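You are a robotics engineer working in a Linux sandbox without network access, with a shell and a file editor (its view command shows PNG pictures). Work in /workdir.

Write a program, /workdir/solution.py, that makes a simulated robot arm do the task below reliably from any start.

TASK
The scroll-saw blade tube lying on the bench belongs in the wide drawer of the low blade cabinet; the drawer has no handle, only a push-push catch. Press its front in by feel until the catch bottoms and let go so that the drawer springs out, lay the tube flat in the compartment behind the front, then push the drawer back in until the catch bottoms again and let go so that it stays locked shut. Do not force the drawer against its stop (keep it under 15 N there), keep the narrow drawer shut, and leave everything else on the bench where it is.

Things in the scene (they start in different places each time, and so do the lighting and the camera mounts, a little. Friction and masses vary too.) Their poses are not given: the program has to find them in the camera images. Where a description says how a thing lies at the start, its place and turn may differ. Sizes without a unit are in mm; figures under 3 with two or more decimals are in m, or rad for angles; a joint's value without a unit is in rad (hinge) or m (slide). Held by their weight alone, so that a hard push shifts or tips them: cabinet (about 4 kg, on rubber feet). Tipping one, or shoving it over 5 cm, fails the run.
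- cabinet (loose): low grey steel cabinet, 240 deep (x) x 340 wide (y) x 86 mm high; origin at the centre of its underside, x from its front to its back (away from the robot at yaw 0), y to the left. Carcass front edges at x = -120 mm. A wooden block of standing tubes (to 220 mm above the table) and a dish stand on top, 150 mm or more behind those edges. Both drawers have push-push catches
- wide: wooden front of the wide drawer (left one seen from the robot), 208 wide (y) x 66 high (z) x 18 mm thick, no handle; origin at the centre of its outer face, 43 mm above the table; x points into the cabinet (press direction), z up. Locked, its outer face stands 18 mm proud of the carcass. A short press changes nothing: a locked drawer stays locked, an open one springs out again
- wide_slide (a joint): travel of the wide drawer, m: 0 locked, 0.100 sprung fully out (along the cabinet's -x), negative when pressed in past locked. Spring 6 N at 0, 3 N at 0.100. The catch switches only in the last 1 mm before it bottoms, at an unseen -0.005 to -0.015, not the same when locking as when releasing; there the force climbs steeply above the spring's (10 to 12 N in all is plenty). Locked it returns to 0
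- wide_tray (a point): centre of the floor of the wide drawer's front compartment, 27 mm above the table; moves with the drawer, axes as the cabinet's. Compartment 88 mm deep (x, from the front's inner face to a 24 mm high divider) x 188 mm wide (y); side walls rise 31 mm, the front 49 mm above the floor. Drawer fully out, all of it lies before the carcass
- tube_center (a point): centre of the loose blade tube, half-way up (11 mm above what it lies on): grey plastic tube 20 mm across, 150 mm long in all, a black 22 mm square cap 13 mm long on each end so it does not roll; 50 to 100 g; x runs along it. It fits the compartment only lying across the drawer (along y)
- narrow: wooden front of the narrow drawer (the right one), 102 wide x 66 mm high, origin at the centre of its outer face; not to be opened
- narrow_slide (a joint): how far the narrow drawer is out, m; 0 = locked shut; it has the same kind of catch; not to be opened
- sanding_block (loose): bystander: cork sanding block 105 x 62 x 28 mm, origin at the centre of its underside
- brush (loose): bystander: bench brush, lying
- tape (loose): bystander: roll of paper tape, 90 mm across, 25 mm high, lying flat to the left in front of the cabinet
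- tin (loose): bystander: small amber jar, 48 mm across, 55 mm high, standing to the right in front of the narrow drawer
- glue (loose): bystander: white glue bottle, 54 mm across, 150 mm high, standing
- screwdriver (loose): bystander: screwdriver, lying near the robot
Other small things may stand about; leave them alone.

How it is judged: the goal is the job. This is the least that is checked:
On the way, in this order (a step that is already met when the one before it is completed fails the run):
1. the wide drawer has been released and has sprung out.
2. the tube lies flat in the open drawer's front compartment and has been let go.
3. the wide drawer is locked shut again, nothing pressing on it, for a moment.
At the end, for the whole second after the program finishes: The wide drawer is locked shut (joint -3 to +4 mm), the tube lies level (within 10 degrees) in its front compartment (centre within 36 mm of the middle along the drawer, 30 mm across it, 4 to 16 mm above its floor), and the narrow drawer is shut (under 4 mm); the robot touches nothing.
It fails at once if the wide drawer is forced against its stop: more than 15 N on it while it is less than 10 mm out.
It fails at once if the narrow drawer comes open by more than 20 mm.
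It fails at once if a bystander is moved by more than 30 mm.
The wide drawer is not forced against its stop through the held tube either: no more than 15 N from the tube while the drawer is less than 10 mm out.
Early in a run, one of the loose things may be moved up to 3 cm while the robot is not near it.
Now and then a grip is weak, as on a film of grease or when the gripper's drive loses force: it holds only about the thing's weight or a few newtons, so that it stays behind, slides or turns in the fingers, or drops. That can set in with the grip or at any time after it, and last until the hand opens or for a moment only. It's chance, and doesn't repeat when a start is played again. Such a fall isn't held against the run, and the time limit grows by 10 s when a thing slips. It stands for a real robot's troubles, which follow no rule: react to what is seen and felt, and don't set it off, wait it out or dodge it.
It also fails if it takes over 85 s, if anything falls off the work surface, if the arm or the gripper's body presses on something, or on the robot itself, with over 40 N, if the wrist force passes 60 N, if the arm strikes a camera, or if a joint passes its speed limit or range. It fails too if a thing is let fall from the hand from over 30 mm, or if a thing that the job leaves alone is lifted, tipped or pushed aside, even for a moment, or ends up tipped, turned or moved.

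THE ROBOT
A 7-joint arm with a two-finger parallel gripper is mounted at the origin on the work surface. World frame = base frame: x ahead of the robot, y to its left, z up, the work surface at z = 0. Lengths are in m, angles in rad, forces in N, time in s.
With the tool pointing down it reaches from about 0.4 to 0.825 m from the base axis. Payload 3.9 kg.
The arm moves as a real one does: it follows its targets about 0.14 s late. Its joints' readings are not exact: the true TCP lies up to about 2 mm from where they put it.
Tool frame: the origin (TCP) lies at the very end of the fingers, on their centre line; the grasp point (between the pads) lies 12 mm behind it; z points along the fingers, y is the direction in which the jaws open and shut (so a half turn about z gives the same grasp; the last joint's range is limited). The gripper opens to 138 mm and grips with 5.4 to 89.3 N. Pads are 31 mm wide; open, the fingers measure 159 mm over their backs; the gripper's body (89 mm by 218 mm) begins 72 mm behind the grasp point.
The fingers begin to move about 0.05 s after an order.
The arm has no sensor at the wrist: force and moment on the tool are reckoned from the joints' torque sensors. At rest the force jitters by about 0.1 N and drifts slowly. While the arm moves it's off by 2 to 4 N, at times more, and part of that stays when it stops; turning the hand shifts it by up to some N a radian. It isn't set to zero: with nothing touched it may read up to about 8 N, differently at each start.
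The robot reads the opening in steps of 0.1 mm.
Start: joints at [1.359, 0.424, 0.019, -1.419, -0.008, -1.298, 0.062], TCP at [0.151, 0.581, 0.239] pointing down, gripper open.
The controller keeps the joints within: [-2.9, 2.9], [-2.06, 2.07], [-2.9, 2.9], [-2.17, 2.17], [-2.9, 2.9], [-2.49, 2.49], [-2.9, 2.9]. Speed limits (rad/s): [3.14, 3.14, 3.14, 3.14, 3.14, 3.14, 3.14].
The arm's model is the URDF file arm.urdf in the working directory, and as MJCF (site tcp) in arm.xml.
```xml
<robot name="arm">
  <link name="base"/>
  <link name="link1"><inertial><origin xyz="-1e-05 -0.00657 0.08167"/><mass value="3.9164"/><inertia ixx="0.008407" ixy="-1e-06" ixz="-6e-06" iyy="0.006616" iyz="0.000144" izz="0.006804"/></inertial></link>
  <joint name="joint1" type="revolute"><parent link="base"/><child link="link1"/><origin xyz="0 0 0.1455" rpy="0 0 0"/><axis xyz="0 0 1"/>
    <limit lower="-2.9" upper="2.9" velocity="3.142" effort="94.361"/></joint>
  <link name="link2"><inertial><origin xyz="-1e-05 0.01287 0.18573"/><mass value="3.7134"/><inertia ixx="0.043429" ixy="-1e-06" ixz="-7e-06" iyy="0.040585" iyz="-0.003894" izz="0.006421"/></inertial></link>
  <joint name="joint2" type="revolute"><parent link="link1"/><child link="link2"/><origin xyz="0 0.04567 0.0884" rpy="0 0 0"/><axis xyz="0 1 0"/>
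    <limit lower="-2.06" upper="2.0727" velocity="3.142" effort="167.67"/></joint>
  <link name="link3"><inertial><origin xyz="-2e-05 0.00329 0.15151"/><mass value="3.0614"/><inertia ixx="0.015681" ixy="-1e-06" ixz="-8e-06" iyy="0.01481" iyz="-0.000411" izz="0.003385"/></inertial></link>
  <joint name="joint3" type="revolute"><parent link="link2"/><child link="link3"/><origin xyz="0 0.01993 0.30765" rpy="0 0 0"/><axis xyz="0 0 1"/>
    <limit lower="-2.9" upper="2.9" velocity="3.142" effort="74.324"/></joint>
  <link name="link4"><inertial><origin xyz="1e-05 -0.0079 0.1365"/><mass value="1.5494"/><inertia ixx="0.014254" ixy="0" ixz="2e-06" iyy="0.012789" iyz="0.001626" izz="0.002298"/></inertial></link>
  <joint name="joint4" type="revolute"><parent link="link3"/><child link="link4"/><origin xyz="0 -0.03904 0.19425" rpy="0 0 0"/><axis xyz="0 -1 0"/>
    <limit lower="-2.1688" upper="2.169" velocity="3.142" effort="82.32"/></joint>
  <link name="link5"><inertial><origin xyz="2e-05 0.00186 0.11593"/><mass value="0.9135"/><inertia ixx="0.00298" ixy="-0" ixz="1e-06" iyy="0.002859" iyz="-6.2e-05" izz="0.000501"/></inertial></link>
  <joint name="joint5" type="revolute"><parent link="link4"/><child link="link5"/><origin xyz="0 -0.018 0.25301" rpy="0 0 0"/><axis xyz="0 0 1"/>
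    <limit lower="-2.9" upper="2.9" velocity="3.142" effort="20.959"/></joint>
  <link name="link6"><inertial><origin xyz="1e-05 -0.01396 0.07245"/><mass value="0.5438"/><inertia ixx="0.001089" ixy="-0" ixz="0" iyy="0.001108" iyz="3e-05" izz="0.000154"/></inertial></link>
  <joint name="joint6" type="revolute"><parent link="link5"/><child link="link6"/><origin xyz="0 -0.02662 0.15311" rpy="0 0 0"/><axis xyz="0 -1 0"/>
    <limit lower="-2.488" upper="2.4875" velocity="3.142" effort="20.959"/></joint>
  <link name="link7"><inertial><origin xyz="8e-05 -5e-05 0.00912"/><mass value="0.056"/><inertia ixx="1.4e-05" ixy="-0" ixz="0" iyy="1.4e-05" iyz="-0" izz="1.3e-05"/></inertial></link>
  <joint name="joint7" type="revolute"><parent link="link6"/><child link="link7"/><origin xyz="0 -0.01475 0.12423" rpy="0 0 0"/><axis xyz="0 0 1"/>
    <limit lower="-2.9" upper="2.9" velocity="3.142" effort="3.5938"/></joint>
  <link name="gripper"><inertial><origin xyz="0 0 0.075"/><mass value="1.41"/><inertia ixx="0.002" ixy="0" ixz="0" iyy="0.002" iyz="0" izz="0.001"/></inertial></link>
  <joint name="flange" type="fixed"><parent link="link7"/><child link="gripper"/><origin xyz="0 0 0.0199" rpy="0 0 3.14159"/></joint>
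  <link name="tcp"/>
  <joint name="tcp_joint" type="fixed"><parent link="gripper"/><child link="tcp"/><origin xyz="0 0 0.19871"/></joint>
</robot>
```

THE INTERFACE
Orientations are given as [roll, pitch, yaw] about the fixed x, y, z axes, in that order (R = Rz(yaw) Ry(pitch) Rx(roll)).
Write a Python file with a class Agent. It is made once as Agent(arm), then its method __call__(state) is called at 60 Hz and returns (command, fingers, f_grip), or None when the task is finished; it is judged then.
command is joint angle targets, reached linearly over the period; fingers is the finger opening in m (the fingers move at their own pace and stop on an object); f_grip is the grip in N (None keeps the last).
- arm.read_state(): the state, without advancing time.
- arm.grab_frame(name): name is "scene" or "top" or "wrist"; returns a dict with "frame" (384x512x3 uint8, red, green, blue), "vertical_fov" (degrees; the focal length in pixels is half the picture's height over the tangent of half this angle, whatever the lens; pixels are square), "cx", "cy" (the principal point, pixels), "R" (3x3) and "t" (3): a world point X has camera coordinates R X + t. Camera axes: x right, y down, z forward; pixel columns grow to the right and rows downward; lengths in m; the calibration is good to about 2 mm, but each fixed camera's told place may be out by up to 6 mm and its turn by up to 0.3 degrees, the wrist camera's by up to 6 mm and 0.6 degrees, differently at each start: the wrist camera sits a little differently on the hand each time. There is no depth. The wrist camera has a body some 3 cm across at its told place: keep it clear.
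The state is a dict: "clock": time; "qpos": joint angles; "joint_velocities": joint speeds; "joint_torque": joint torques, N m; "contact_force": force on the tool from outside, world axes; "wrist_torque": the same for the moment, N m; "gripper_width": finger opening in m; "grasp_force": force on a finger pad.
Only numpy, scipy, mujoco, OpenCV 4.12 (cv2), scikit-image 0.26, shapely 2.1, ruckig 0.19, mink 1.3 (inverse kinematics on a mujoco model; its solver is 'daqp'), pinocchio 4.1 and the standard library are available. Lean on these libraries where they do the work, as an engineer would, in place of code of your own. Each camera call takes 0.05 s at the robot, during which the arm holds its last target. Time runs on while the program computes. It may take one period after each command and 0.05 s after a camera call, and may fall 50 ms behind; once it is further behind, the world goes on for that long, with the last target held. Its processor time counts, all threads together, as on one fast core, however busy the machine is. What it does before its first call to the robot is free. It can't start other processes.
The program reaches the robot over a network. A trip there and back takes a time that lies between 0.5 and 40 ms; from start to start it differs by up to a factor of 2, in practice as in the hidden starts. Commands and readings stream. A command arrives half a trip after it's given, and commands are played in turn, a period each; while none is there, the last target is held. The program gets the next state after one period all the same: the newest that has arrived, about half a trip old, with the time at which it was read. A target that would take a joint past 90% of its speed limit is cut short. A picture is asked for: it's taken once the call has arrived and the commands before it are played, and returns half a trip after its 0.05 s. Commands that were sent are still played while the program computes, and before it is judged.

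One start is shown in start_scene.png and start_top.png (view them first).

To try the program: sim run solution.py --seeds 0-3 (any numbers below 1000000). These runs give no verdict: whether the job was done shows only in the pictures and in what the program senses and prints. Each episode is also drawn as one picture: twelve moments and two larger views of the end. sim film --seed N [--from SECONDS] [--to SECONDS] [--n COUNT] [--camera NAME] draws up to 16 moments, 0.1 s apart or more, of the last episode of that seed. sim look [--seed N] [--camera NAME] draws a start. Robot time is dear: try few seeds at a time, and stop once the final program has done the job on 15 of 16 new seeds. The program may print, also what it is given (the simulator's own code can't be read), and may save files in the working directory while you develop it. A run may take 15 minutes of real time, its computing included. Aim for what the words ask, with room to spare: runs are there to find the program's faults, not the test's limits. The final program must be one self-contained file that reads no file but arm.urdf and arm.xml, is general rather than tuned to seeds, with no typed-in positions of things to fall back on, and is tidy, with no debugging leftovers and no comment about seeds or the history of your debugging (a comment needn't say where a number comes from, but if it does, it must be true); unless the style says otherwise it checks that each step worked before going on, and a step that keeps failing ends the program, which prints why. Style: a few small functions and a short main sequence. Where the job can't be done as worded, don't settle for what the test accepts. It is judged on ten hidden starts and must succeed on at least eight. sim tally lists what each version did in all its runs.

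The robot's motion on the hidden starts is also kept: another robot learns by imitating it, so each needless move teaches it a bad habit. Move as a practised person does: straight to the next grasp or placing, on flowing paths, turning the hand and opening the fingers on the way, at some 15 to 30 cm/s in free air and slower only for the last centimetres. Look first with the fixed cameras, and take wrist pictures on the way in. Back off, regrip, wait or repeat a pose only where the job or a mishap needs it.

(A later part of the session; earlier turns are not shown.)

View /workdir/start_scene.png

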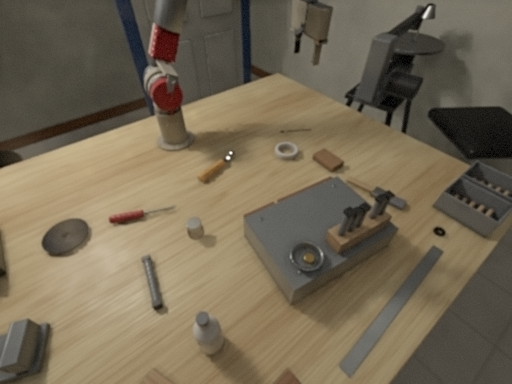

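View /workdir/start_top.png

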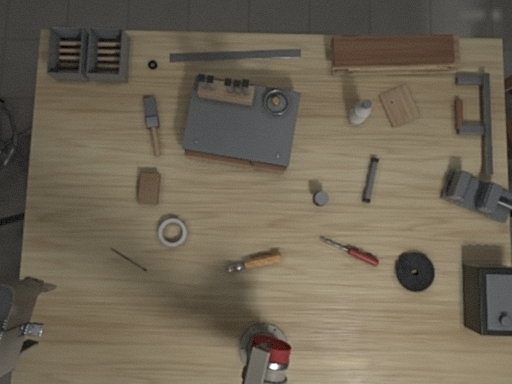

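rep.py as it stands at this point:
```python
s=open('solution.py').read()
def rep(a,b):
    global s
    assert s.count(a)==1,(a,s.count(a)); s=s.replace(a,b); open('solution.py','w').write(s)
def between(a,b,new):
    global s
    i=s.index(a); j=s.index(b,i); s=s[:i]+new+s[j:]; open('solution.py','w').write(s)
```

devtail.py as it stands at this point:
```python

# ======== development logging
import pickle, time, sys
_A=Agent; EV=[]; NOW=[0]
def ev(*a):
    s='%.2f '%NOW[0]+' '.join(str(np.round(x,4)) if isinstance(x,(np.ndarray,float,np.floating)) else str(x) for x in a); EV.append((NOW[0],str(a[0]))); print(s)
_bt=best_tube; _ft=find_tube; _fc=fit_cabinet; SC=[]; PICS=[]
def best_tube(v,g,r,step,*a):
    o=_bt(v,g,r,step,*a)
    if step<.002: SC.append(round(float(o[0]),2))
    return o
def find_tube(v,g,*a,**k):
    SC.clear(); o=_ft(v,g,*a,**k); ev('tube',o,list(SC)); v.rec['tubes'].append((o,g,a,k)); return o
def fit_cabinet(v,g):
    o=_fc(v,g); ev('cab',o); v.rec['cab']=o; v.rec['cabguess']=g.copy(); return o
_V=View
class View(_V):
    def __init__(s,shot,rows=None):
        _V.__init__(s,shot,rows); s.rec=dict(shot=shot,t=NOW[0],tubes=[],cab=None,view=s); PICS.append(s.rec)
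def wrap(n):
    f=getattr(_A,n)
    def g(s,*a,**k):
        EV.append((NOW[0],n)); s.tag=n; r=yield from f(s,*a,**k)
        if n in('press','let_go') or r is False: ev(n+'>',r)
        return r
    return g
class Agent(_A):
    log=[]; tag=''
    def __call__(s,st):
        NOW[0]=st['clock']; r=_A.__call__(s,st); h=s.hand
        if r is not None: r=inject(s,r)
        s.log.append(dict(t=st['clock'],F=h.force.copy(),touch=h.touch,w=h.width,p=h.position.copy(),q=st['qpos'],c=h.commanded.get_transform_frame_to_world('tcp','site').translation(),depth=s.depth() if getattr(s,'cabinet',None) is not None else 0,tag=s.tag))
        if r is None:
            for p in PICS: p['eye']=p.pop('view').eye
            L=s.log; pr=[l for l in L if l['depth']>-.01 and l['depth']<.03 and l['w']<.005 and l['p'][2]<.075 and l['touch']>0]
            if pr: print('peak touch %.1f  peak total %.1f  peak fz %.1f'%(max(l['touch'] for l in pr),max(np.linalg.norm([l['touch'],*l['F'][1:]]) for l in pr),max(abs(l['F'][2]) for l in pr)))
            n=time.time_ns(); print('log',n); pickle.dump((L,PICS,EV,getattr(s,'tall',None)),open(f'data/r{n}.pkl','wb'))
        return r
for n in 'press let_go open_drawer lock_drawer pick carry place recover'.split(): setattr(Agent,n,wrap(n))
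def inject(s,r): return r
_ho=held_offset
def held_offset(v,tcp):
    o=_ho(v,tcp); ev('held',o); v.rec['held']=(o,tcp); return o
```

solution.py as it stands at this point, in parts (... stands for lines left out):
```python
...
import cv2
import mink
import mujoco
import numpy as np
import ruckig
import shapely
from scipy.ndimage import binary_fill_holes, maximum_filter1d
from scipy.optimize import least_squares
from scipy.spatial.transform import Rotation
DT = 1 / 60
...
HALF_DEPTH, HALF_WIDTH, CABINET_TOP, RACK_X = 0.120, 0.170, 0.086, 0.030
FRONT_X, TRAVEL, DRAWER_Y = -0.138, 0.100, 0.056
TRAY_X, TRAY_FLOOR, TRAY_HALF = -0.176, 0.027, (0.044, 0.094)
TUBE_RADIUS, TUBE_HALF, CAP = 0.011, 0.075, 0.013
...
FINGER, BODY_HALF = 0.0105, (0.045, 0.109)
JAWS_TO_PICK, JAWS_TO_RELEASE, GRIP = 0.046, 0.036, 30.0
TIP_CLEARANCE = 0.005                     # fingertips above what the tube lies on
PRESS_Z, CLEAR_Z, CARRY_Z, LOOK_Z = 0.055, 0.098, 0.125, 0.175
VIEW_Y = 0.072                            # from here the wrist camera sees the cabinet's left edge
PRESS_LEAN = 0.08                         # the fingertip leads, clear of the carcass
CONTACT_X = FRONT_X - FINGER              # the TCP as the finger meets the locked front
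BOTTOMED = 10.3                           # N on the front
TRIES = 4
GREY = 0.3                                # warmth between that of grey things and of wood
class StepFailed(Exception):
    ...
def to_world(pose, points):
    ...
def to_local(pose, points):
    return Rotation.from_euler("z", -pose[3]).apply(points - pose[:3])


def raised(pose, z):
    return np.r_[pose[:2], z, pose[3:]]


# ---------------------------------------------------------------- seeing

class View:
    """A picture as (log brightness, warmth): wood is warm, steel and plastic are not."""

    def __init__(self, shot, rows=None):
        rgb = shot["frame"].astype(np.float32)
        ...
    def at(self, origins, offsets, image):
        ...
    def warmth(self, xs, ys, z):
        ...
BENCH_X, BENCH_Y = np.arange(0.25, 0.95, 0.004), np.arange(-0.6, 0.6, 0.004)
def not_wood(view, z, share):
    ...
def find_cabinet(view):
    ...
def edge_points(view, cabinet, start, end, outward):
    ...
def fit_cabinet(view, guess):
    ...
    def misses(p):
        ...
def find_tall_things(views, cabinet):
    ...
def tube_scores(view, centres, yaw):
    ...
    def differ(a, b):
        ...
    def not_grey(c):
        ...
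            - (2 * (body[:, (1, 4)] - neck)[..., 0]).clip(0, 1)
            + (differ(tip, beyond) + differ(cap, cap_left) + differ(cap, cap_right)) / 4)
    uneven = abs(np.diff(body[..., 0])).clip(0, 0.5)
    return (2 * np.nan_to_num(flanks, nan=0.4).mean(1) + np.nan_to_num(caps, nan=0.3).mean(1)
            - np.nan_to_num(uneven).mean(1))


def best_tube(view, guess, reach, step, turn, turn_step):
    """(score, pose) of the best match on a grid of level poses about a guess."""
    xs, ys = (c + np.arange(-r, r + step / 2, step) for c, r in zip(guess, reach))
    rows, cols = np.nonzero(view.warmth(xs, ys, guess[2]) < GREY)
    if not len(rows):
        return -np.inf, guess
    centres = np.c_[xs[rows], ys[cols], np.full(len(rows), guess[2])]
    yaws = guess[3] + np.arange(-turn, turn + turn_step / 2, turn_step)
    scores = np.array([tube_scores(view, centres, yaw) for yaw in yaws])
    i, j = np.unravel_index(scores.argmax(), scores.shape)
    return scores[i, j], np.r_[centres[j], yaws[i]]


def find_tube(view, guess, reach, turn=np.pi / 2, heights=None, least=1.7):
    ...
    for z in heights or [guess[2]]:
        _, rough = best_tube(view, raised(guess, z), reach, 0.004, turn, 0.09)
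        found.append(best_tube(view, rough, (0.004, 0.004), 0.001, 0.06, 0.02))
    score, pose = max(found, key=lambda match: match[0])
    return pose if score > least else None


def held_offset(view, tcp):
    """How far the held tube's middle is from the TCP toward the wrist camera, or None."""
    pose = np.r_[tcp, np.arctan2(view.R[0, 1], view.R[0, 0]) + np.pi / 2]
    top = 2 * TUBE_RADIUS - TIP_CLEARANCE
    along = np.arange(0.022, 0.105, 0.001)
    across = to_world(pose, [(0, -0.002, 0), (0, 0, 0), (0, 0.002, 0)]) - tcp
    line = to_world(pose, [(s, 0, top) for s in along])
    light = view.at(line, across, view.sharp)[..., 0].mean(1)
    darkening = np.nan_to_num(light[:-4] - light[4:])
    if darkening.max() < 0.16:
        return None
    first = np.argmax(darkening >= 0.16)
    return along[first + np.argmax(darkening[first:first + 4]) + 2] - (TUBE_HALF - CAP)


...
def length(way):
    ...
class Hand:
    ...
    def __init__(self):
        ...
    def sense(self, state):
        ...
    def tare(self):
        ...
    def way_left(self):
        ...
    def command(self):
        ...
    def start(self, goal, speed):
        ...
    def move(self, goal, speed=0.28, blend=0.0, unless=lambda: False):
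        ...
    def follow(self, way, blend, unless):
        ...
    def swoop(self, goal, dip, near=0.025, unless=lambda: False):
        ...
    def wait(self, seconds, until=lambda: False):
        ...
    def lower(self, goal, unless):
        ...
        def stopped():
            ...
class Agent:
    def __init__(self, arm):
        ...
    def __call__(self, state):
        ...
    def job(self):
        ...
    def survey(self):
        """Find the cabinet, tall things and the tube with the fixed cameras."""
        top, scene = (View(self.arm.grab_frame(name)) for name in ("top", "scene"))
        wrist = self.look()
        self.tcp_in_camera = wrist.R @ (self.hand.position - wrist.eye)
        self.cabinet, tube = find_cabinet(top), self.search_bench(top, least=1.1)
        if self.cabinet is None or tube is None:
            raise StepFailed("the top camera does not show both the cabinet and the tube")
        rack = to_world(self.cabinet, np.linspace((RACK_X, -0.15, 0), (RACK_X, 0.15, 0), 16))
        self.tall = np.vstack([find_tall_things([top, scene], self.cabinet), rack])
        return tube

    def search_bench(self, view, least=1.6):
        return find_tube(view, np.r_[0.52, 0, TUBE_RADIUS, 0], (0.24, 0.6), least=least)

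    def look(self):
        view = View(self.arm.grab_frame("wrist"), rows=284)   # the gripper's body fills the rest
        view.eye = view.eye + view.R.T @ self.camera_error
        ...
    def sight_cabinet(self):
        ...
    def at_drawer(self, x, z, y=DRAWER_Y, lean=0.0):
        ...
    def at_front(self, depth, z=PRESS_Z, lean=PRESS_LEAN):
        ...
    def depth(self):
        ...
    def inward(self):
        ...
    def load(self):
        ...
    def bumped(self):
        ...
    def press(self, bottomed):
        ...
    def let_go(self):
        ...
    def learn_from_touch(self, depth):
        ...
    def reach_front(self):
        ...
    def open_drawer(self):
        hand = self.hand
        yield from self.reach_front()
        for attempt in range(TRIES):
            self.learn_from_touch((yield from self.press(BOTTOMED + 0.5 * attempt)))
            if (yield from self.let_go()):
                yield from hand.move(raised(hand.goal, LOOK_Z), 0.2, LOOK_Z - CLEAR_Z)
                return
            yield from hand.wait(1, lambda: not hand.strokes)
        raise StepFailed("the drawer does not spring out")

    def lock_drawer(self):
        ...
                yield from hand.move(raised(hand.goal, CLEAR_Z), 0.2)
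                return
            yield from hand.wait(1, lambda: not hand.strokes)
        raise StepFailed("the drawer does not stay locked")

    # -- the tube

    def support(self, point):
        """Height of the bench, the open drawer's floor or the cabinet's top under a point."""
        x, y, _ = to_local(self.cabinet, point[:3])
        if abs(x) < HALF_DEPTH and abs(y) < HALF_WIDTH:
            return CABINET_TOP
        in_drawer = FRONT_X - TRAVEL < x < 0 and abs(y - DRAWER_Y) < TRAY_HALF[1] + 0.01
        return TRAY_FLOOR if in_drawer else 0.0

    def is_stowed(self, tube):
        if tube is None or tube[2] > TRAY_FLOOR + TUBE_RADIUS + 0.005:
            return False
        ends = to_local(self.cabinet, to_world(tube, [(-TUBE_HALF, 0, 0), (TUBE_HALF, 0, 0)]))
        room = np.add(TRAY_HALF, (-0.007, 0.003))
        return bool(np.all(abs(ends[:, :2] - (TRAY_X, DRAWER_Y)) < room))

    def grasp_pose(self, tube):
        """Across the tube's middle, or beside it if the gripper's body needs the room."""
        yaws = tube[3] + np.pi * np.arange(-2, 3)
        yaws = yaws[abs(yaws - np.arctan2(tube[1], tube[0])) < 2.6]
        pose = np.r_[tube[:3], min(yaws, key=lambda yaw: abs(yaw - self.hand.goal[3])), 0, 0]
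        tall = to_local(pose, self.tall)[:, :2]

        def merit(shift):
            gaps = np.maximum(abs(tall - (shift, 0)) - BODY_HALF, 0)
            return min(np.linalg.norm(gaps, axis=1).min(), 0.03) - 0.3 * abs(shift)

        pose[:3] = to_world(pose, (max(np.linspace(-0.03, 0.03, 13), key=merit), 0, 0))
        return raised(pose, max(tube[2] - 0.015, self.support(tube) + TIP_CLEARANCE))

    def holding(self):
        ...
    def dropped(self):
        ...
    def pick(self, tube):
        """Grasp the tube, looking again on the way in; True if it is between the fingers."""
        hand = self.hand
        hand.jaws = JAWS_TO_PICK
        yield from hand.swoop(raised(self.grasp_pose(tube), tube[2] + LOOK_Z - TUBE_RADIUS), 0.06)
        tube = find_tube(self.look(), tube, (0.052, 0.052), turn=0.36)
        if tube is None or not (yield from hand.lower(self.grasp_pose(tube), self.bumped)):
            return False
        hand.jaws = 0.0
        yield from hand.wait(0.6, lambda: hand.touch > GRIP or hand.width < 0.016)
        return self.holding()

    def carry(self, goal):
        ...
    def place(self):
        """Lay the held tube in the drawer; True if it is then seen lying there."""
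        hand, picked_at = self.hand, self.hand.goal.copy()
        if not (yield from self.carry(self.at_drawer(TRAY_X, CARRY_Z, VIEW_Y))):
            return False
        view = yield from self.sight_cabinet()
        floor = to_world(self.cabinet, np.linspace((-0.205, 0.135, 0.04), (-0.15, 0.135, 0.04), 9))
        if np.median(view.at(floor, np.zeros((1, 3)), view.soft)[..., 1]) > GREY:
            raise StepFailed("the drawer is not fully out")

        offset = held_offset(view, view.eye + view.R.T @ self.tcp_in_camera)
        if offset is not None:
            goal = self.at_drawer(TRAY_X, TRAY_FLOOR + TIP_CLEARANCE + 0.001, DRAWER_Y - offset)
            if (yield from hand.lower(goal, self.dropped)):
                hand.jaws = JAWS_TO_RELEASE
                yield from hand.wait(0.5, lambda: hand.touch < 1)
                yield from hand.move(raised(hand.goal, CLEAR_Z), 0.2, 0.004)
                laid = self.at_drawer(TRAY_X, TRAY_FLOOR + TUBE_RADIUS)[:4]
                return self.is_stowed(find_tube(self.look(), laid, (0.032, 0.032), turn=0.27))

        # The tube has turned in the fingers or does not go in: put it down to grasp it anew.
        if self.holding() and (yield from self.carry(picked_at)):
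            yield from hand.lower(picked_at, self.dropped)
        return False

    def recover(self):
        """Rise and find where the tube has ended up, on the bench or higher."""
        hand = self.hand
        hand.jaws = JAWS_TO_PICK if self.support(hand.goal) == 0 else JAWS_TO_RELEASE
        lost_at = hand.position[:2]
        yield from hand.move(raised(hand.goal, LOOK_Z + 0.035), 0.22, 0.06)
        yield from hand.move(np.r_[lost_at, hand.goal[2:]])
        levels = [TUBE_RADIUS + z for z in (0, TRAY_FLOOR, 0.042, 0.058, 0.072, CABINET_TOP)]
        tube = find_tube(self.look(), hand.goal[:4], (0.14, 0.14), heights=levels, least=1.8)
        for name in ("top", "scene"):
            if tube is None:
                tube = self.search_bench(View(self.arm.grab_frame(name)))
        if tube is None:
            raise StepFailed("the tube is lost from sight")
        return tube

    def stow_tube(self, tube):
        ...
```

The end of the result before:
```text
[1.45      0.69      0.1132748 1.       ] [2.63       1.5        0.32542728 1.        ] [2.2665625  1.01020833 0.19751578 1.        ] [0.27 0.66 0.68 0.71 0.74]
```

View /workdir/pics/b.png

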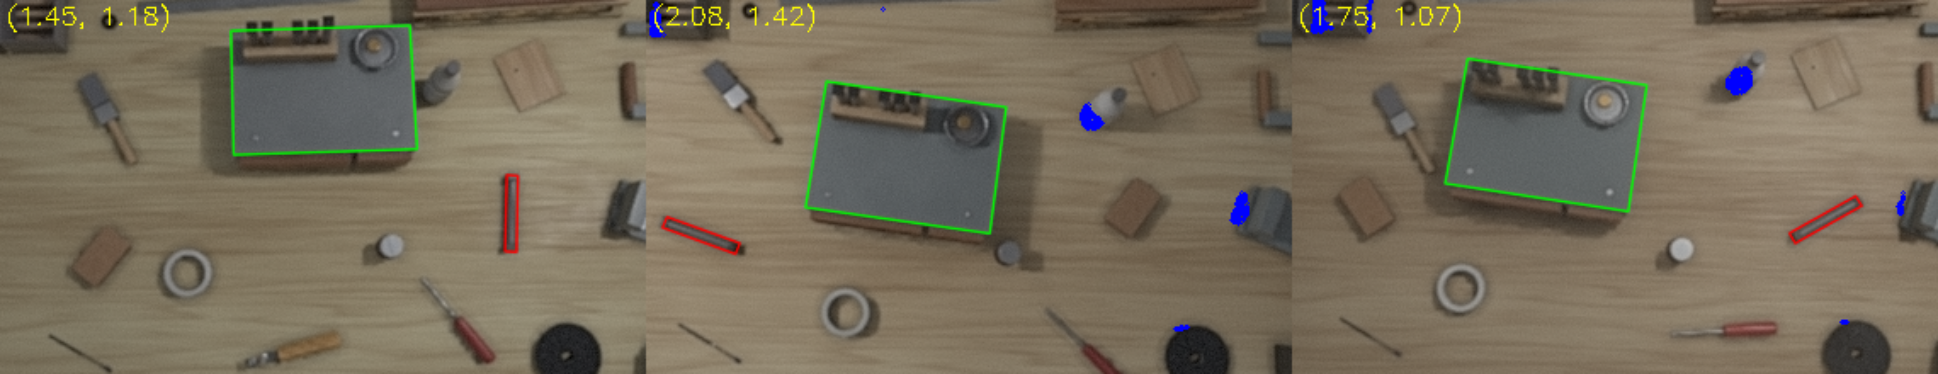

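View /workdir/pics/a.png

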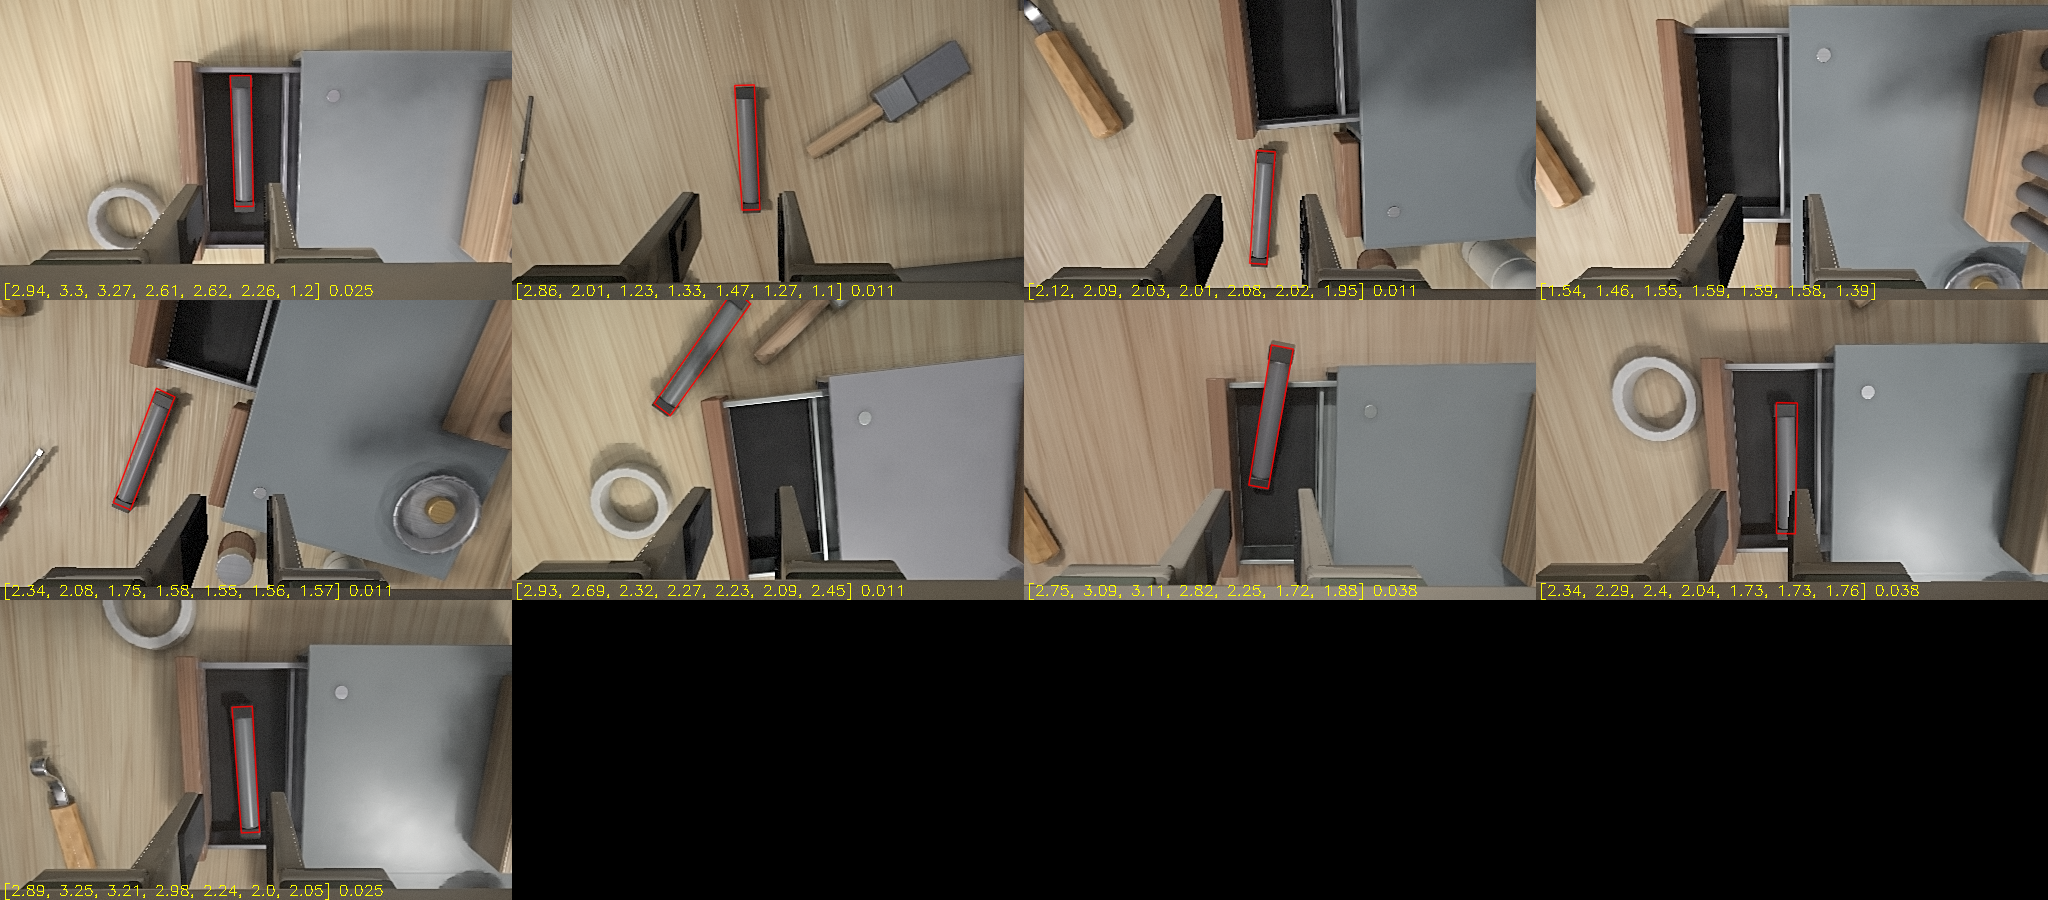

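```bash
cd /workdir; python - <<'E'
from rep import *
between("    def support(self","    def is_stowed","")
rep('''# ---------------------------------------------------------------- seeing''','''def support(cabinet, points):
    """Height of the bench, the open drawer's floor or the cabinet's top under the points."""
    x, y, _ = to_local(cabinet, points).T
    on_top = (abs(x) < HALF_DEPTH) & (abs(y) < HALF_WIDTH)
    in_drawer = (FRONT_X - TRAVEL < x) & (x < 0) & (abs(y - DRAWER_Y) < TRAY_HALF[1] + 0.01)
    return np.select([on_top, in_drawer], [CABINET_TOP, TRAY_FLOOR], 0.0)


# ---------------------------------------------------------------- seeing''')
between("def best_tube","def held_offset",'''def best_tube(view, cabinet, guess, reach, step, turn, turn_step):
    """(score, pose) of the best match on a grid of level poses about a guess."""
    xs, ys = (c + np.arange(-r, r + step / 2, step) for c, r in zip(guess, reach))
    rows, cols = np.nonzero(view.warmth(xs, ys, guess[2]) < GREY)
    centres = np.c_[xs[rows], ys[cols], np.full(len(rows), guess[2])]
    centres = centres[support(cabinet, centres) < guess[2]]
    if not len(centres):
        return -np.inf, guess
    yaws = guess[3] + np.arange(-turn, turn + turn_step / 2, turn_step)
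    scores = np.array([tube_scores(view, centres, yaw) for yaw in yaws])
    i, j = np.unravel_index(scores.argmax(), scores.shape)
    return scores[i, j], np.r_[centres[j], yaws[i]]


def find_tube(view, cabinet, guess, reach, turn=np.pi / 2, heights=None, least=1.6):
    """The tube's pose within `reach` (x, y) and `turn` of a guess, or None."""
    found = []
    for z in heights or [guess[2]]:
        _, rough = best_tube(view, cabinet, raised(guess, z), reach, 0.004, turn, 0.09)
        found.append(best_tube(view, cabinet, rough, (0.004, 0.004), 0.001, 0.06, 0.02))
    score, pose = max(found, key=lambda match: match[0])
    return pose if score > least else None


def search_bench(view, cabinet, least=1.6):
    """The tube's pose anywhere on the bench within the arm's reach, or None."""
    return find_tube(view, cabinet, np.r_[0.52, 0, TUBE_RADIUS, 0], (0.26, 0.6), least=least)


''')
between("    def search_bench(self","    def look","")
between("        self.cabinet, tube = find","        rack =",'''        self.cabinet = find_cabinet(top)
        if self.cabinet is None:
            raise StepFailed("the top camera does not show the cabinet")
        tube = search_bench(top, self.cabinet, least=1.0)
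        if tube is None:
            raise StepFailed("the top camera does not show the tube")
''')
rep("self.support(tube)","support(self.cabinet, tube[:3])")
rep("find_tube(self.look(), tube,","find_tube(self.look(), self.cabinet, tube,")
rep("return self.is_stowed(find_tube(self.look(), laid, (0.032, 0.032), turn=0.27))","seen = find_tube(self.look(), self.cabinet, laid, (0.032, 0.032), turn=0.27)\n                return self.is_stowed(seen)")
rep("hand.jaws = JAWS_TO_PICK if self.support(hand.goal) == 0 else JAWS_TO_RELEASE","hand.jaws = max(hand.jaws, JAWS_TO_RELEASE)")
rep("find_tube(self.look(), hand.goal[:4], (0.14, 0.14), heights=levels, least=1.8)","find_tube(self.look(), self.cabinet, hand.goal[:4], (0.14, 0.14),\n                         heights=levels, least=1.8)")
rep("self.search_bench(View(self.arm.grab_frame(name)))","search_bench(View(self.arm.grab_frame(name)), self.cabinet)")
rep('''                yield from hand.move(raised(hand.goal, LOOK_Z), 0.2, LOOK_Z - CLEAR_Z)
''','''                hand.start(raised(hand.goal, LOOK_Z), 0.2)
                yield from hand.wait(1.5, lambda: hand.position[2] > CABINET_TOP)
''')
E
sed -i 's/def best_tube(v,g,r,step,\*a):/def best_tube(v,c,g,r,step,*a):/; s/_bt(v,g,r,step/_bt(v,c,g,r,step/; s/def find_tube(v,g,/def find_tube(v,c,g,/; s/_ft(v,g,/_ft(v,c,g,/' devtail.py
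python -c "
import solution as S, numpy as np
print(S.support(np.r_[.7,0,0,0],np.zeros((0,3))), S.support(np.r_[.7,0,0,0],np.r_[.7,0,0.]))"; cat solution.py
```

```text
[] 0.086
"""Open the push-push drawer, lay the blade tube in it and lock it again.

The steps are generators that yield once per control period.  The pose of a thing is
(x, y, z, yaw) in the world; that of the hand adds its lean about the world's x and y.
"""
import cv2
import mink
import mujoco
import numpy as np
import ruckig
import shapely
from scipy.ndimage import binary_fill_holes, maximum_filter1d
from scipy.optimize import least_squares
from scipy.spatial.transform import Rotation

DT = 1 / 60

# The cabinet and its wide drawer, in the cabinet's frame.
HALF_DEPTH, HALF_WIDTH, CABINET_TOP, RACK_X = 0.120, 0.170, 0.086, 0.030
FRONT_X, TRAVEL, DRAWER_Y = -0.138, 0.100, 0.056
TRAY_X, TRAY_FLOOR, TRAY_HALF = -0.176, 0.027, (0.044, 0.094)
TUBE_RADIUS, TUBE_HALF, CAP = 0.011, 0.075, 0.013

# The hand.
FINGER, BODY_HALF = 0.0105, (0.045, 0.109)
JAWS_TO_PICK, JAWS_TO_RELEASE, GRIP = 0.046, 0.036, 30.0
TIP_CLEARANCE = 0.005                     # fingertips above what the tube lies on
PRESS_Z, CLEAR_Z, CARRY_Z, LOOK_Z = 0.055, 0.098, 0.125, 0.175
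VIEW_Y = 0.072                            # from here the wrist camera sees the cabinet's left edge
PRESS_LEAN = 0.08                         # the fingertip leads, clear of the carcass
CONTACT_X = FRONT_X - FINGER              # the TCP as the finger meets the locked front
BOTTOMED = 10.3                           # N on the front
TRIES = 4

GREY = 0.3                                # warmth between that of grey things and of wood


class StepFailed(Exception):
    pass


def to_world(pose, points):
    return Rotation.from_euler("z", pose[3]).apply(np.array(points, float)) + pose[:3]


def to_local(pose, points):
    return Rotation.from_euler("z", -pose[3]).apply(points - pose[:3])


def raised(pose, z):
    return np.r_[pose[:2], z, pose[3:]]


def support(cabinet, points):
    """Height of the bench, the open drawer's floor or the cabinet's top under the points."""
    x, y, _ = to_local(cabinet, points).T
    on_top = (abs(x) < HALF_DEPTH) & (abs(y) < HALF_WIDTH)
    in_drawer = (FRONT_X - TRAVEL < x) & (x < 0) & (abs(y - DRAWER_Y) < TRAY_HALF[1] + 0.01)
    return np.select([on_top, in_drawer], [CABINET_TOP, TRAY_FLOOR], 0.0)


# ---------------------------------------------------------------- seeing

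class View:
    """A picture as (log brightness, warmth): wood is warm, steel and plastic are not."""

    def __init__(self, shot, rows=None):
        rgb = shot["frame"].astype(np.float32)
        self.focal = len(rgb) / 2 / np.tan(np.radians(shot["vertical_fov"]) / 2)
        self.lens = np.array([[self.focal, 0, shot["cx"]], [0, self.focal, shot["cy"]], [0, 0, 1]])
        self.R, self.eye = shot["R"], -shot["R"].T @ shot["t"]
        light = rgb[:rows].sum(2) + 30
        colour = np.dstack([np.log(light), 6 * (rgb[:rows, :, 0] - rgb[:rows, :, 2]) / light])
        self.sharp = cv2.GaussianBlur(colour, (3, 3), 0.8)
        self.soft = cv2.GaussianBlur(colour, (0, 0), 0.0024 * self.focal / self.eye[2])
        self.brightness = np.percentile(colour[::8, ::8, 0], 80)

    def at(self, origins, offsets, image):
        """Colours at every origin + offset, shaped (origins, offsets, 2); NaN if unseen."""
        matrix = (self.lens @ self.R).T
        a, b = np.float32((origins - self.eye) @ matrix), np.float32(offsets @ matrix)
        u, v, w = (a[:, None, i] + b[:, i] for i in range(3))
        return cv2.remap(image, u / w, v / w, cv2.INTER_LINEAR, borderValue=(np.nan,) * 2)

    def warmth(self, xs, ys, z):
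        """Warmth over a level grid, shaped (xs, ys)."""
        along_x, along_y = np.outer(xs, [1, 0, 0]) + [0, 0, z], np.outer(ys, [0, 1, 0])
        return self.at(along_x, along_y, self.soft)[..., 1]


BENCH_X, BENCH_Y = np.arange(0.25, 0.95, 0.004), np.arange(-0.6, 0.6, 0.004)


def not_wood(view, z, share):
    warmth = view.warmth(BENCH_X, BENCH_Y, z)
    return warmth < share * np.nanmedian(warmth)


def find_cabinet(view):
    """The cabinet is the largest grey slab on the bench."""
    grey = np.uint8(binary_fill_holes(not_wood(view, CABINET_TOP, 0.45)))
    slabs = cv2.morphologyEx(grey, cv2.MORPH_OPEN, np.ones((17, 17), np.uint8))
    outlines = cv2.findContours(slabs, cv2.RETR_EXTERNAL, cv2.CHAIN_APPROX_NONE)[0]
    if not outlines:
        return None
    col, row = max(outlines, key=cv2.contourArea)[:, 0].T
    outline = BENCH_X[row] + 1j * BENCH_Y[col]
    yaw = np.angle(np.sum((outline - np.roll(outline, 12)) ** 4)) / 4    # its sides' direction
    square = outline * np.exp(-1j * yaw)
    centre = np.exp(1j * yaw) * complex(square.real.min() + HALF_DEPTH,
                                        (square.imag.min() + square.imag.max()) / 2)
    return fit_cabinet(view, np.r_[centre.real, centre.imag, 0, yaw])


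def edge_points(view, cabinet, start, end, outward):
    """Where the cabinet's plain top ends, scanning outward across an expected edge."""
    line = to_world(cabinet, np.linspace(start, end, 30))
    pixel = np.linalg.norm(line[15] - view.eye) / view.focal
    steps = np.arange(-0.05 - 14 * pixel, 0.05, pixel)
    offsets = np.outer(steps, to_world(cabinet, outward) - cabinet[:3])
    colour = view.at(line, offsets, view.sharp)
    change = np.nan_to_num(np.linalg.norm(colour[:, 2:] - colour[:, :-2], axis=2))
    before = maximum_filter1d(change, 11, axis=1, origin=5)
    edge = (change[:, 14:] - 2 * before[:, 10:-4] > 0.1) & (colour[:, 10:-6, 1] < GREY)
    peaks = [k + np.argmax(row[k:k + 3]) + 1 for k, row in zip(edge.argmax(1) + 14, change)]
    return (line + offsets[peaks])[edge.any(1)]


def fit_cabinet(view, guess):
    """The cabinet's pose from the front and side edges of its top, or None."""
    x, y, z = HALF_DEPTH, HALF_WIDTH, CABINET_TOP
    front = edge_points(view, guess, (-x, -0.15, z), (-x, 0.15, z), (-1, 0, 0))
    sides = np.vstack([edge_points(view, guess, (-0.1, s * y, z), (0.02, s * y, z), (0, s, 0))
                       for s in (1, -1)])
    if min(len(front), len(sides)) < 5:
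        return None

    def misses(p):
        pose = np.insert(p, 2, 0)
        return to_local(pose, front)[:, 0] + x, abs(to_local(pose, sides)[:, 1]) - y

    fit, pixel = guess[[0, 1, 3]], view.eye[2] / view.focal
    for loss in ("soft_l1", "cauchy"):
        fit = least_squares(lambda p: np.concatenate(misses(p)), fit, loss=loss,
                            f_scale=1.5 * pixel, max_nfev=25).x
    return np.insert(fit, 2, 0) if all(np.median(abs(m)) < 3 * pixel for m in misses(fit)) else None


def find_tall_things(views, cabinet):
    """Spots beside the cabinet where a column 10 cm high is not wood in any of the views."""
    masks = [not_wood(view, z, 0.7) for view in views for z in (0.03, 0.055, 0.08, 0.1)]
    rows, cols = np.nonzero(np.all(masks, axis=0))
    spots = np.c_[BENCH_X[rows], BENCH_Y[cols], np.zeros(len(rows))]
    beside = abs(to_local(cabinet, spots)[:, :2]) > (HALF_DEPTH + 0.015, HALF_WIDTH + 0.015)
    return spots[beside.any(1)]


def tube_scores(view, centres, yaw):
    """How much each place looks like the tube: a plain grey bar with darker end caps."""
    bar = [(s, w, 0) for w in (-14, -6, -2, 2, 6, 14) for s in (-50, -30, -10, 10, 30, 50)]
    ends = [(s * end, w, 9) for s, w in ((57, 0), (65, 0), (72, 0), (80, 0), (68, -16), (68, 16))
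            for end in (-1, 1)]
    colour = view.at(centres, to_world(np.r_[0, 0, 0, yaw], bar + ends) / 1000, view.soft)
    across = colour[:, :36].reshape(-1, 6, 6, 2).swapaxes(0, 1)
    right, inner_right, _, _, inner_left, left = across
    neck, cap, tip, beyond, cap_right, cap_left = np.split(colour[:, 36:], 6, axis=1)
    body = across[1:5].mean(0)

    def differ(a, b):
        return np.tanh(2 * np.hypot(a[..., 0] - b[..., 0], a[..., 1] - b[..., 1]))

    def not_grey(c):
        too_warm, too_dark = c[..., 1] - 0.2, view.brightness - c[..., 0] - 1
        return (2 * too_warm).clip(0, 1) + (2 * too_dark).clip(0, 1)

    streaks = (abs(np.diff(across[1:5, ..., 0], axis=0)).max(0) - 0.2).clip(0, 0.5)
    flanks = (np.minimum(differ(left, inner_left), differ(right, inner_right))
              - not_grey(body) - 2 * streaks)
    caps = (np.tanh(3 * (neck - np.maximum(cap, tip))[..., 0]) - not_grey(neck)
            - (2 * (body[:, (1, 4)] - neck)[..., 0]).clip(0, 1)
            + (differ(tip, beyond) + differ(cap, cap_left) + differ(cap, cap_right)) / 4)
    uneven = abs(np.diff(body[..., 0])).clip(0, 0.5)
    return (2 * np.nan_to_num(flanks, nan=0.4).mean(1) + np.nan_to_num(caps, nan=0.3).mean(1)
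            - np.nan_to_num(uneven).mean(1))


def best_tube(view, cabinet, guess, reach, step, turn, turn_step):
    """(score, pose) of the best match on a grid of level poses about a guess."""
    xs, ys = (c + np.arange(-r, r + step / 2, step) for c, r in zip(guess, reach))
    rows, cols = np.nonzero(view.warmth(xs, ys, guess[2]) < GREY)
    centres = np.c_[xs[rows], ys[cols], np.full(len(rows), guess[2])]
    centres = centres[support(cabinet, centres) < guess[2]]
    if not len(centres):
        return -np.inf, guess
    yaws = guess[3] + np.arange(-turn, turn + turn_step / 2, turn_step)
    scores = np.array([tube_scores(view, centres, yaw) for yaw in yaws])
    i, j = np.unravel_index(scores.argmax(), scores.shape)
    return scores[i, j], np.r_[centres[j], yaws[i]]


def find_tube(view, cabinet, guess, reach, turn=np.pi / 2, heights=None, least=1.6):
    """The tube's pose within `reach` (x, y) and `turn` of a guess, or None."""
    found = []
    for z in heights or [guess[2]]:
        _, rough = best_tube(view, cabinet, raised(guess, z), reach, 0.004, turn, 0.09)
        found.append(best_tube(view, cabinet, rough, (0.004, 0.004), 0.001, 0.06, 0.02))
    score, pose = max(found, key=lambda match: match[0])
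    return pose if score > least else None


def search_bench(view, cabinet, least=1.6):
    """The tube's pose anywhere on the bench within the arm's reach, or None."""
    return find_tube(view, cabinet, np.r_[0.52, 0, TUBE_RADIUS, 0], (0.26, 0.6), least=least)


def held_offset(view, tcp):
    """How far the held tube's middle is from the TCP toward the wrist camera, or None."""
    pose = np.r_[tcp, np.arctan2(view.R[0, 1], view.R[0, 0]) + np.pi / 2]
    top = 2 * TUBE_RADIUS - TIP_CLEARANCE
    along = np.arange(0.022, 0.105, 0.001)
    across = to_world(pose, [(0, -0.002, 0), (0, 0, 0), (0, 0.002, 0)]) - tcp
    line = to_world(pose, [(s, 0, top) for s in along])
    light = view.at(line, across, view.sharp)[..., 0].mean(1)
    darkening = np.nan_to_num(light[:-4] - light[4:])
    if darkening.max() < 0.16:
        return None
    first = np.argmax(darkening >= 0.16)
    return along[first + np.argmax(darkening[first:first + 4]) + 2] - (TUBE_HALF - CAP)


# ---------------------------------------------------------------- moving

def length(way):
    """The size of a change of the hand's pose, a radian counting as 0.2 m."""
    return max(np.linalg.norm(way[:3]), 0.2 * abs(way[3:]).max())


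class Hand:
    """Moves the TCP in straight, jerk-limited strokes; overlapping them rounds the corners."""

    def __init__(self):
        self.model = mujoco.MjModel.from_xml_path("arm.xml")
        self.measured, self.commanded = mink.Configuration(self.model), mink.Configuration(self.model)
        self.reach = mink.FrameTask("tcp", "site", position_cost=1.0, orientation_cost=0.03)
        self.elbow = mink.PostureTask(self.model, cost=[0, 0, 0.01, 0, 0, 0, 0])
        self.elbow.set_target(np.zeros(7))
        self.limits = [mink.ConfigurationLimit(self.model, gain=0.1, min_distance_from_limits=0.04)]
        self.goal, self.strokes, self.jaws, self.force_zero = None, [], 0.0, None

    def sense(self, state):
        self.measured.update(state["qpos"])
        tcp = self.measured.get_transform_frame_to_world("tcp", "site")
        self.position, self.rotation = tcp.translation(), tcp.rotation().as_matrix()
        self.width = state["gripper_width"]
        self.touch = 2 * state["grasp_force"]     # a load on one finger alone reads as half
        if self.goal is None:
            self.commanded.update(state["qpos"])
            self.goal = np.r_[self.position, tcp.rotation().compute_yaw_radians(), 0, 0]
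            self.force_zero = np.array(state["contact_force"])
        self.force = state["contact_force"] - self.force_zero

    def tare(self):
        """Let the force's zero follow the reading; for use while nothing is touched."""
        self.force_zero += 0.05 * self.force

    def way_left(self):
        return sum((way * path.at_time(t)[0][0] for t, path, way in self.strokes), np.zeros(6))

    def command(self):
        self.strokes = [(t + DT, path, way) for t, path, way in self.strokes if t + DT < path.duration]
        pose = self.goal - self.way_left()
        turn = Rotation.from_rotvec([*pose[4:], 0]) * Rotation.from_euler("xz", [np.pi, pose[3]])
        self.reach.set_target(mink.SE3(np.r_[turn.as_quat(scalar_first=True), pose[:3]]))
        for _ in range(2):
            velocity = mink.solve_ik(self.commanded, [self.reach, self.elbow], DT, "daqp",
                                     damping=1e-4, limits=self.limits)
            self.commanded.integrate_inplace(velocity, DT)
        return self.commanded.q, self.jaws, GRIP

    def start(self, goal, speed):
        """Add a stroke from the last goal to a new one; its path counts the length left."""
        way = goal - self.goal
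        size = max(length(way), 1e-6)
        wanted, path = ruckig.InputParameter(1), ruckig.Trajectory(1)
        wanted.current_position, wanted.target_position = [size], [0]
        wanted.max_velocity, wanted.max_acceleration, wanted.max_jerk = [speed], [0.6], [5.0]
        ruckig.Ruckig(1).calculate(wanted, path)
        self.strokes.append((0.0, path, way / size))
        self.goal = np.array(goal)

    def move(self, goal, speed=0.28, blend=0.0, unless=lambda: False):
        """Go until `blend` short of the goal (True), or halt as soon as `unless()` (False)."""
        self.start(goal, speed)
        return (yield from self.follow(self.way_left, blend, unless))

    def follow(self, way, blend, unless):
        while length(way()) > blend:
            yield
            if unless():
                self.goal, self.strokes = self.goal - self.way_left(), []
                return False
        return True

    def swoop(self, goal, dip, near=0.025, unless=lambda: False):
        """Travel to a goal and curve into a descent; return just as the hand comes over it."""
        if not (yield from self.move(goal, 0.28, 0.06, unless)):
            return False
        self.start(raised(goal, goal[2] - dip), 0.2)
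        return (yield from self.follow(lambda: np.r_[goal[:2] - self.position[:2], 0, 0], near, unless))

    def wait(self, seconds, until=lambda: False):
        for _ in range(round(seconds / DT)):
            if until():
                break
            yield

    def lower(self, goal, unless):
        """Descend, slowly at the end; False if stopped well short by a load or `unless()`."""
        def stopped():
            blocked = self.force[2] > 12
            if not blocked and self.position[2] > goal[2] + 0.04:
                self.tare()
            return blocked or unless()

        if ((yield from self.move(raised(goal, goal[2] + 0.018), 0.22, 0.007, stopped))
                and (yield from self.move(goal, 0.05, 0, stopped))):
            yield from self.wait(0.2, lambda: self.position[2] < goal[2] + 0.002 or stopped())
        else:
            self.goal[2] = max(self.goal[2], self.position[2])
        return self.position[2] < goal[2] + 0.014


# ---------------------------------------------------------------- the job

class Agent:
    def __init__(self, arm):
        self.arm, self.hand = arm, Hand()
        self.camera_error = np.zeros(3)           # of the wrist camera's place, in its axes
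        self.steps = self.job()

    def __call__(self, state):
        self.hand.sense(state)
        try:
            next(self.steps)
        except StopIteration:
            return None
        except StepFailed as why:
            print("Gave up:", why)
            return None
        return self.hand.command()

    def job(self):
        tube = self.survey()
        yield from self.open_drawer()
        yield from self.stow_tube(tube)
        yield from self.lock_drawer()

    # -- looking

    def survey(self):
        """Find the cabinet, tall things and the tube with the fixed cameras."""
        top, scene = (View(self.arm.grab_frame(name)) for name in ("top", "scene"))
        wrist = self.look()
        self.tcp_in_camera = wrist.R @ (self.hand.position - wrist.eye)
        self.cabinet = find_cabinet(top)
        if self.cabinet is None:
            raise StepFailed("the top camera does not show the cabinet")
        tube = search_bench(top, self.cabinet, least=1.0)
        if tube is None:
            raise StepFailed("the top camera does not show the tube")
        rack = to_world(self.cabinet, np.linspace((RACK_X, -0.15, 0), (RACK_X, 0.15, 0), 16))
        self.tall = np.vstack([find_tall_things([top, scene], self.cabinet), rack])
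        return tube

    def look(self):
        view = View(self.arm.grab_frame("wrist"), rows=284)   # the gripper's body fills the rest
        view.eye = view.eye + view.R.T @ self.camera_error
        return view

    def sight_cabinet(self):
        """Update the cabinet's pose from the wrist camera, and return the picture."""
        for _ in range(TRIES):
            view = self.look()
            cabinet = fit_cabinet(view, self.cabinet)
            if cabinet is not None:
                self.cabinet = cabinet
                return view
            yield from self.hand.move(raised(self.hand.goal, self.hand.goal[2] + 0.03))
        raise StepFailed("the wrist camera does not show the cabinet's edges")

    # -- the drawer

    def at_drawer(self, x, z, y=DRAWER_Y, lean=0.0):
        """A hand pose in the cabinet's frame, the jaws in line with the drawer's travel."""
        yaw = self.cabinet[3]
        return np.r_[to_world(self.cabinet, (x, y, z)), yaw + np.pi / 2,
                     lean * np.sin(yaw), -lean * np.cos(yaw)]

    def at_front(self, depth, z=PRESS_Z, lean=PRESS_LEAN):
        return self.at_drawer(CONTACT_X + depth, z, VIEW_Y, lean)

    def depth(self):
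        """How far the finger is past the place of the locked front."""
        return to_local(self.cabinet, self.hand.position)[0] - CONTACT_X

    def inward(self):
        return np.array([np.cos(self.cabinet[3]), np.sin(self.cabinet[3]), 0])

    def load(self):
        """The push on the front: the finger's reading, backed by the rougher wrist force."""
        return max(self.hand.touch, -self.hand.force @ self.inward() - 3.5)

    def bumped(self):
        """Whether the empty fingers touch something; if not, the force is zeroed."""
        if self.hand.touch < 1:
            self.hand.tare()
        return self.hand.touch >= 1

    def press(self, bottomed):
        """Creep in until the catch bottoms; return the depth at first touch."""
        hand, touched, speed = self.hand, None, 0.0
        for _ in range(round(8 / DT)):
            load = self.load()
            if touched is not None and load > bottomed and not hand.strokes:
                return touched
            if touched is None and (hand.touch > 0.5 or load > 5):
                touched = self.depth()
            if touched is None:
                hand.tare()
                speed = min(speed + 0.2 * DT, 0.04)
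            else:
                speed = np.interp(load, (7.6, 8.6), (0.012, 0.004))
                # The loaded arm drags the finger over the front: give way to that friction.
                friction = hand.force - (hand.force @ self.inward()) * self.inward()
                hand.goal[:3] += 0.0007 * friction.clip(-8, 8) * DT
            hand.goal[:3] += speed * DT * self.inward()
            if self.depth() > (0.045 if touched is None else max(touched, 0) + 0.025):
                break
            yield
        yield from hand.move(self.at_front(-0.03), 0.07)
        raise StepFailed("the catch was not felt to bottom")

    def let_go(self):
        """Draw back from the catch; True if the front follows the finger out."""
        self.hand.start(self.at_front(-0.028), 0.07)
        yield from self.hand.wait(2, lambda: self.depth() < -0.01)
        follows = False
        for _ in range(5):
            follows |= self.hand.touch > 0.5
            yield
        return follows

    def learn_from_touch(self, depth):
        """Touch is more exact than sight: correct the cabinet and the wrist camera by it."""
        self.cabinet[:3] += depth * self.inward()
        seen = fit_cabinet(self.look(), self.cabinet)
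        if seen is not None:
            error = np.clip(to_local(seen, self.cabinet[:3])[0], -0.01, 0.01)
            self.camera_error[0] += error
            self.cabinet = np.r_[to_world(seen, (error, 0, 0)), seen[3]]

    def reach_front(self):
        hand = self.hand
        hand.jaws = 0.0
        yield from hand.swoop(self.at_front(-0.05, 0.16), 0.045)
        for _ in range(TRIES):
            yield from self.sight_cabinet()
            if (yield from hand.move(self.at_front(-0.038), 0.15, 0.015, self.bumped)):
                return
            yield from hand.move(self.at_front(-0.05, 0.16))
        raise StepFailed("something is in the way in front of the drawer")

    def open_drawer(self):
        hand = self.hand
        yield from self.reach_front()
        for attempt in range(TRIES):
            self.learn_from_touch((yield from self.press(BOTTOMED + 0.5 * attempt)))
            if (yield from self.let_go()):
                hand.start(raised(hand.goal, LOOK_Z), 0.2)
                yield from hand.wait(1.5, lambda: hand.position[2] > CABINET_TOP)
                return
            yield from hand.wait(1, lambda: not hand.strokes)
        raise StepFailed("the drawer does not spring out")

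    def lock_drawer(self):
        hand = self.hand
        hand.jaws = 0.0
        yield from hand.move(self.at_front(-TRAVEL - 0.018, CLEAR_Z, lean=0), blend=0.025)
        yield from hand.move(self.at_front(-TRAVEL - 0.018, lean=0), 0.2, 0.014, self.bumped)
        yield from hand.move(self.at_front(-0.002), 0.12, 0.001,
                             lambda: self.depth() > -0.08 and self.load() > 13)
        for attempt in range(TRIES):
            yield from self.press(BOTTOMED + 0.5 * attempt)
            if not (yield from self.let_go()):
                yield from hand.move(raised(hand.goal, CLEAR_Z), 0.2)
                return
            yield from hand.wait(1, lambda: not hand.strokes)
        raise StepFailed("the drawer does not stay locked")

    # -- the tube

    def is_stowed(self, tube):
        if tube is None or tube[2] > TRAY_FLOOR + TUBE_RADIUS + 0.005:
            return False
        ends = to_local(self.cabinet, to_world(tube, [(-TUBE_HALF, 0, 0), (TUBE_HALF, 0, 0)]))
        room = np.add(TRAY_HALF, (-0.007, 0.003))
        return bool(np.all(abs(ends[:, :2] - (TRAY_X, DRAWER_Y)) < room))

    def grasp_pose(self, tube):
        """Across the tube's middle, or beside it if the gripper's body needs the room."""
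        yaws = tube[3] + np.pi * np.arange(-2, 3)
        yaws = yaws[abs(yaws - np.arctan2(tube[1], tube[0])) < 2.6]
        pose = np.r_[tube[:3], min(yaws, key=lambda yaw: abs(yaw - self.hand.goal[3])), 0, 0]
        tall = to_local(pose, self.tall)[:, :2]

        def merit(shift):
            gaps = np.maximum(abs(tall - (shift, 0)) - BODY_HALF, 0)
            return min(np.linalg.norm(gaps, axis=1).min(), 0.03) - 0.3 * abs(shift)

        pose[:3] = to_world(pose, (max(np.linspace(-0.03, 0.03, 13), key=merit), 0, 0))
        return raised(pose, max(tube[2] - 0.015, support(self.cabinet, tube[:3]) + TIP_CLEARANCE))

    def holding(self):
        return 0.016 < self.hand.width < 0.028

    def dropped(self):
        return not self.holding()

    def pick(self, tube):
        """Grasp the tube, looking again on the way in; True if it is between the fingers."""
        hand = self.hand
        hand.jaws = JAWS_TO_PICK
        yield from hand.swoop(raised(self.grasp_pose(tube), tube[2] + LOOK_Z - TUBE_RADIUS), 0.06)
        tube = find_tube(self.look(), self.cabinet, tube, (0.052, 0.052), turn=0.36)
        if tube is None or not (yield from hand.lower(self.grasp_pose(tube), self.bumped)):
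            return False
        hand.jaws = 0.0
        yield from hand.wait(0.6, lambda: hand.touch > GRIP or hand.width < 0.016)
        return self.holding()

    def carry(self, goal):
        """Lift the tube and bring it over a goal; False if it is lost on the way."""
        hand = self.hand
        way = shapely.LineString([hand.goal[:2], goal[:2]])
        crowded = way.distance(shapely.MultiPoint(self.tall[:, :2])) < 0.14
        z = LOOK_Z if crowded else max(CARRY_Z, hand.goal[2] + 0.03)
        return ((yield from hand.move(raised(hand.goal, z), 0.22, 0.035, self.dropped))
                and (yield from hand.swoop(raised(goal, z), z - 0.105, 0.012, self.dropped)))

    def place(self):
        """Lay the held tube in the drawer; True if it is then seen lying there."""
        hand, picked_at = self.hand, self.hand.goal.copy()
        if not (yield from self.carry(self.at_drawer(TRAY_X, CARRY_Z, VIEW_Y))):
            return False
        view = yield from self.sight_cabinet()
        floor = to_world(self.cabinet, np.linspace((-0.205, 0.135, 0.04), (-0.15, 0.135, 0.04), 9))
        if np.median(view.at(floor, np.zeros((1, 3)), view.soft)[..., 1]) > GREY:
            raise StepFailed("the drawer is not fully out")

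        offset = held_offset(view, view.eye + view.R.T @ self.tcp_in_camera)
        if offset is not None:
            goal = self.at_drawer(TRAY_X, TRAY_FLOOR + TIP_CLEARANCE + 0.001, DRAWER_Y - offset)
            if (yield from hand.lower(goal, self.dropped)):
                hand.jaws = JAWS_TO_RELEASE
                yield from hand.wait(0.5, lambda: hand.touch < 1)
                yield from hand.move(raised(hand.goal, CLEAR_Z), 0.2, 0.004)
                laid = self.at_drawer(TRAY_X, TRAY_FLOOR + TUBE_RADIUS)[:4]
                seen = find_tube(self.look(), self.cabinet, laid, (0.032, 0.032), turn=0.27)
                return self.is_stowed(seen)

        # The tube has turned in the fingers or does not go in: put it down to grasp it anew.
        if self.holding() and (yield from self.carry(picked_at)):
            yield from hand.lower(picked_at, self.dropped)
        return False

    def recover(self):
        """Rise and find where the tube has ended up, on the bench or higher."""
        hand = self.hand
        hand.jaws = max(hand.jaws, JAWS_TO_RELEASE)
        lost_at = hand.position[:2]
        yield from hand.move(raised(hand.goal, LOOK_Z + 0.035), 0.22, 0.06)
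        yield from hand.move(np.r_[lost_at, hand.goal[2:]])
        levels = [TUBE_RADIUS + z for z in (0, TRAY_FLOOR, 0.042, 0.058, 0.072, CABINET_TOP)]
        tube = find_tube(self.look(), self.cabinet, hand.goal[:4], (0.14, 0.14),
                         heights=levels, least=1.8)
        for name in ("top", "scene"):
            if tube is None:
                tube = search_bench(View(self.arm.grab_frame(name)), self.cabinet)
        if tube is None:
            raise StepFailed("the tube is lost from sight")
        return tube

    def stow_tube(self, tube):
        for _ in range(TRIES):
            if (yield from self.pick(tube)) and (yield from self.place()):
                return
            tube = yield from self.recover()
            if self.is_stowed(tube):
                return
        raise StepFailed("the tube could not be laid in the drawer")
```

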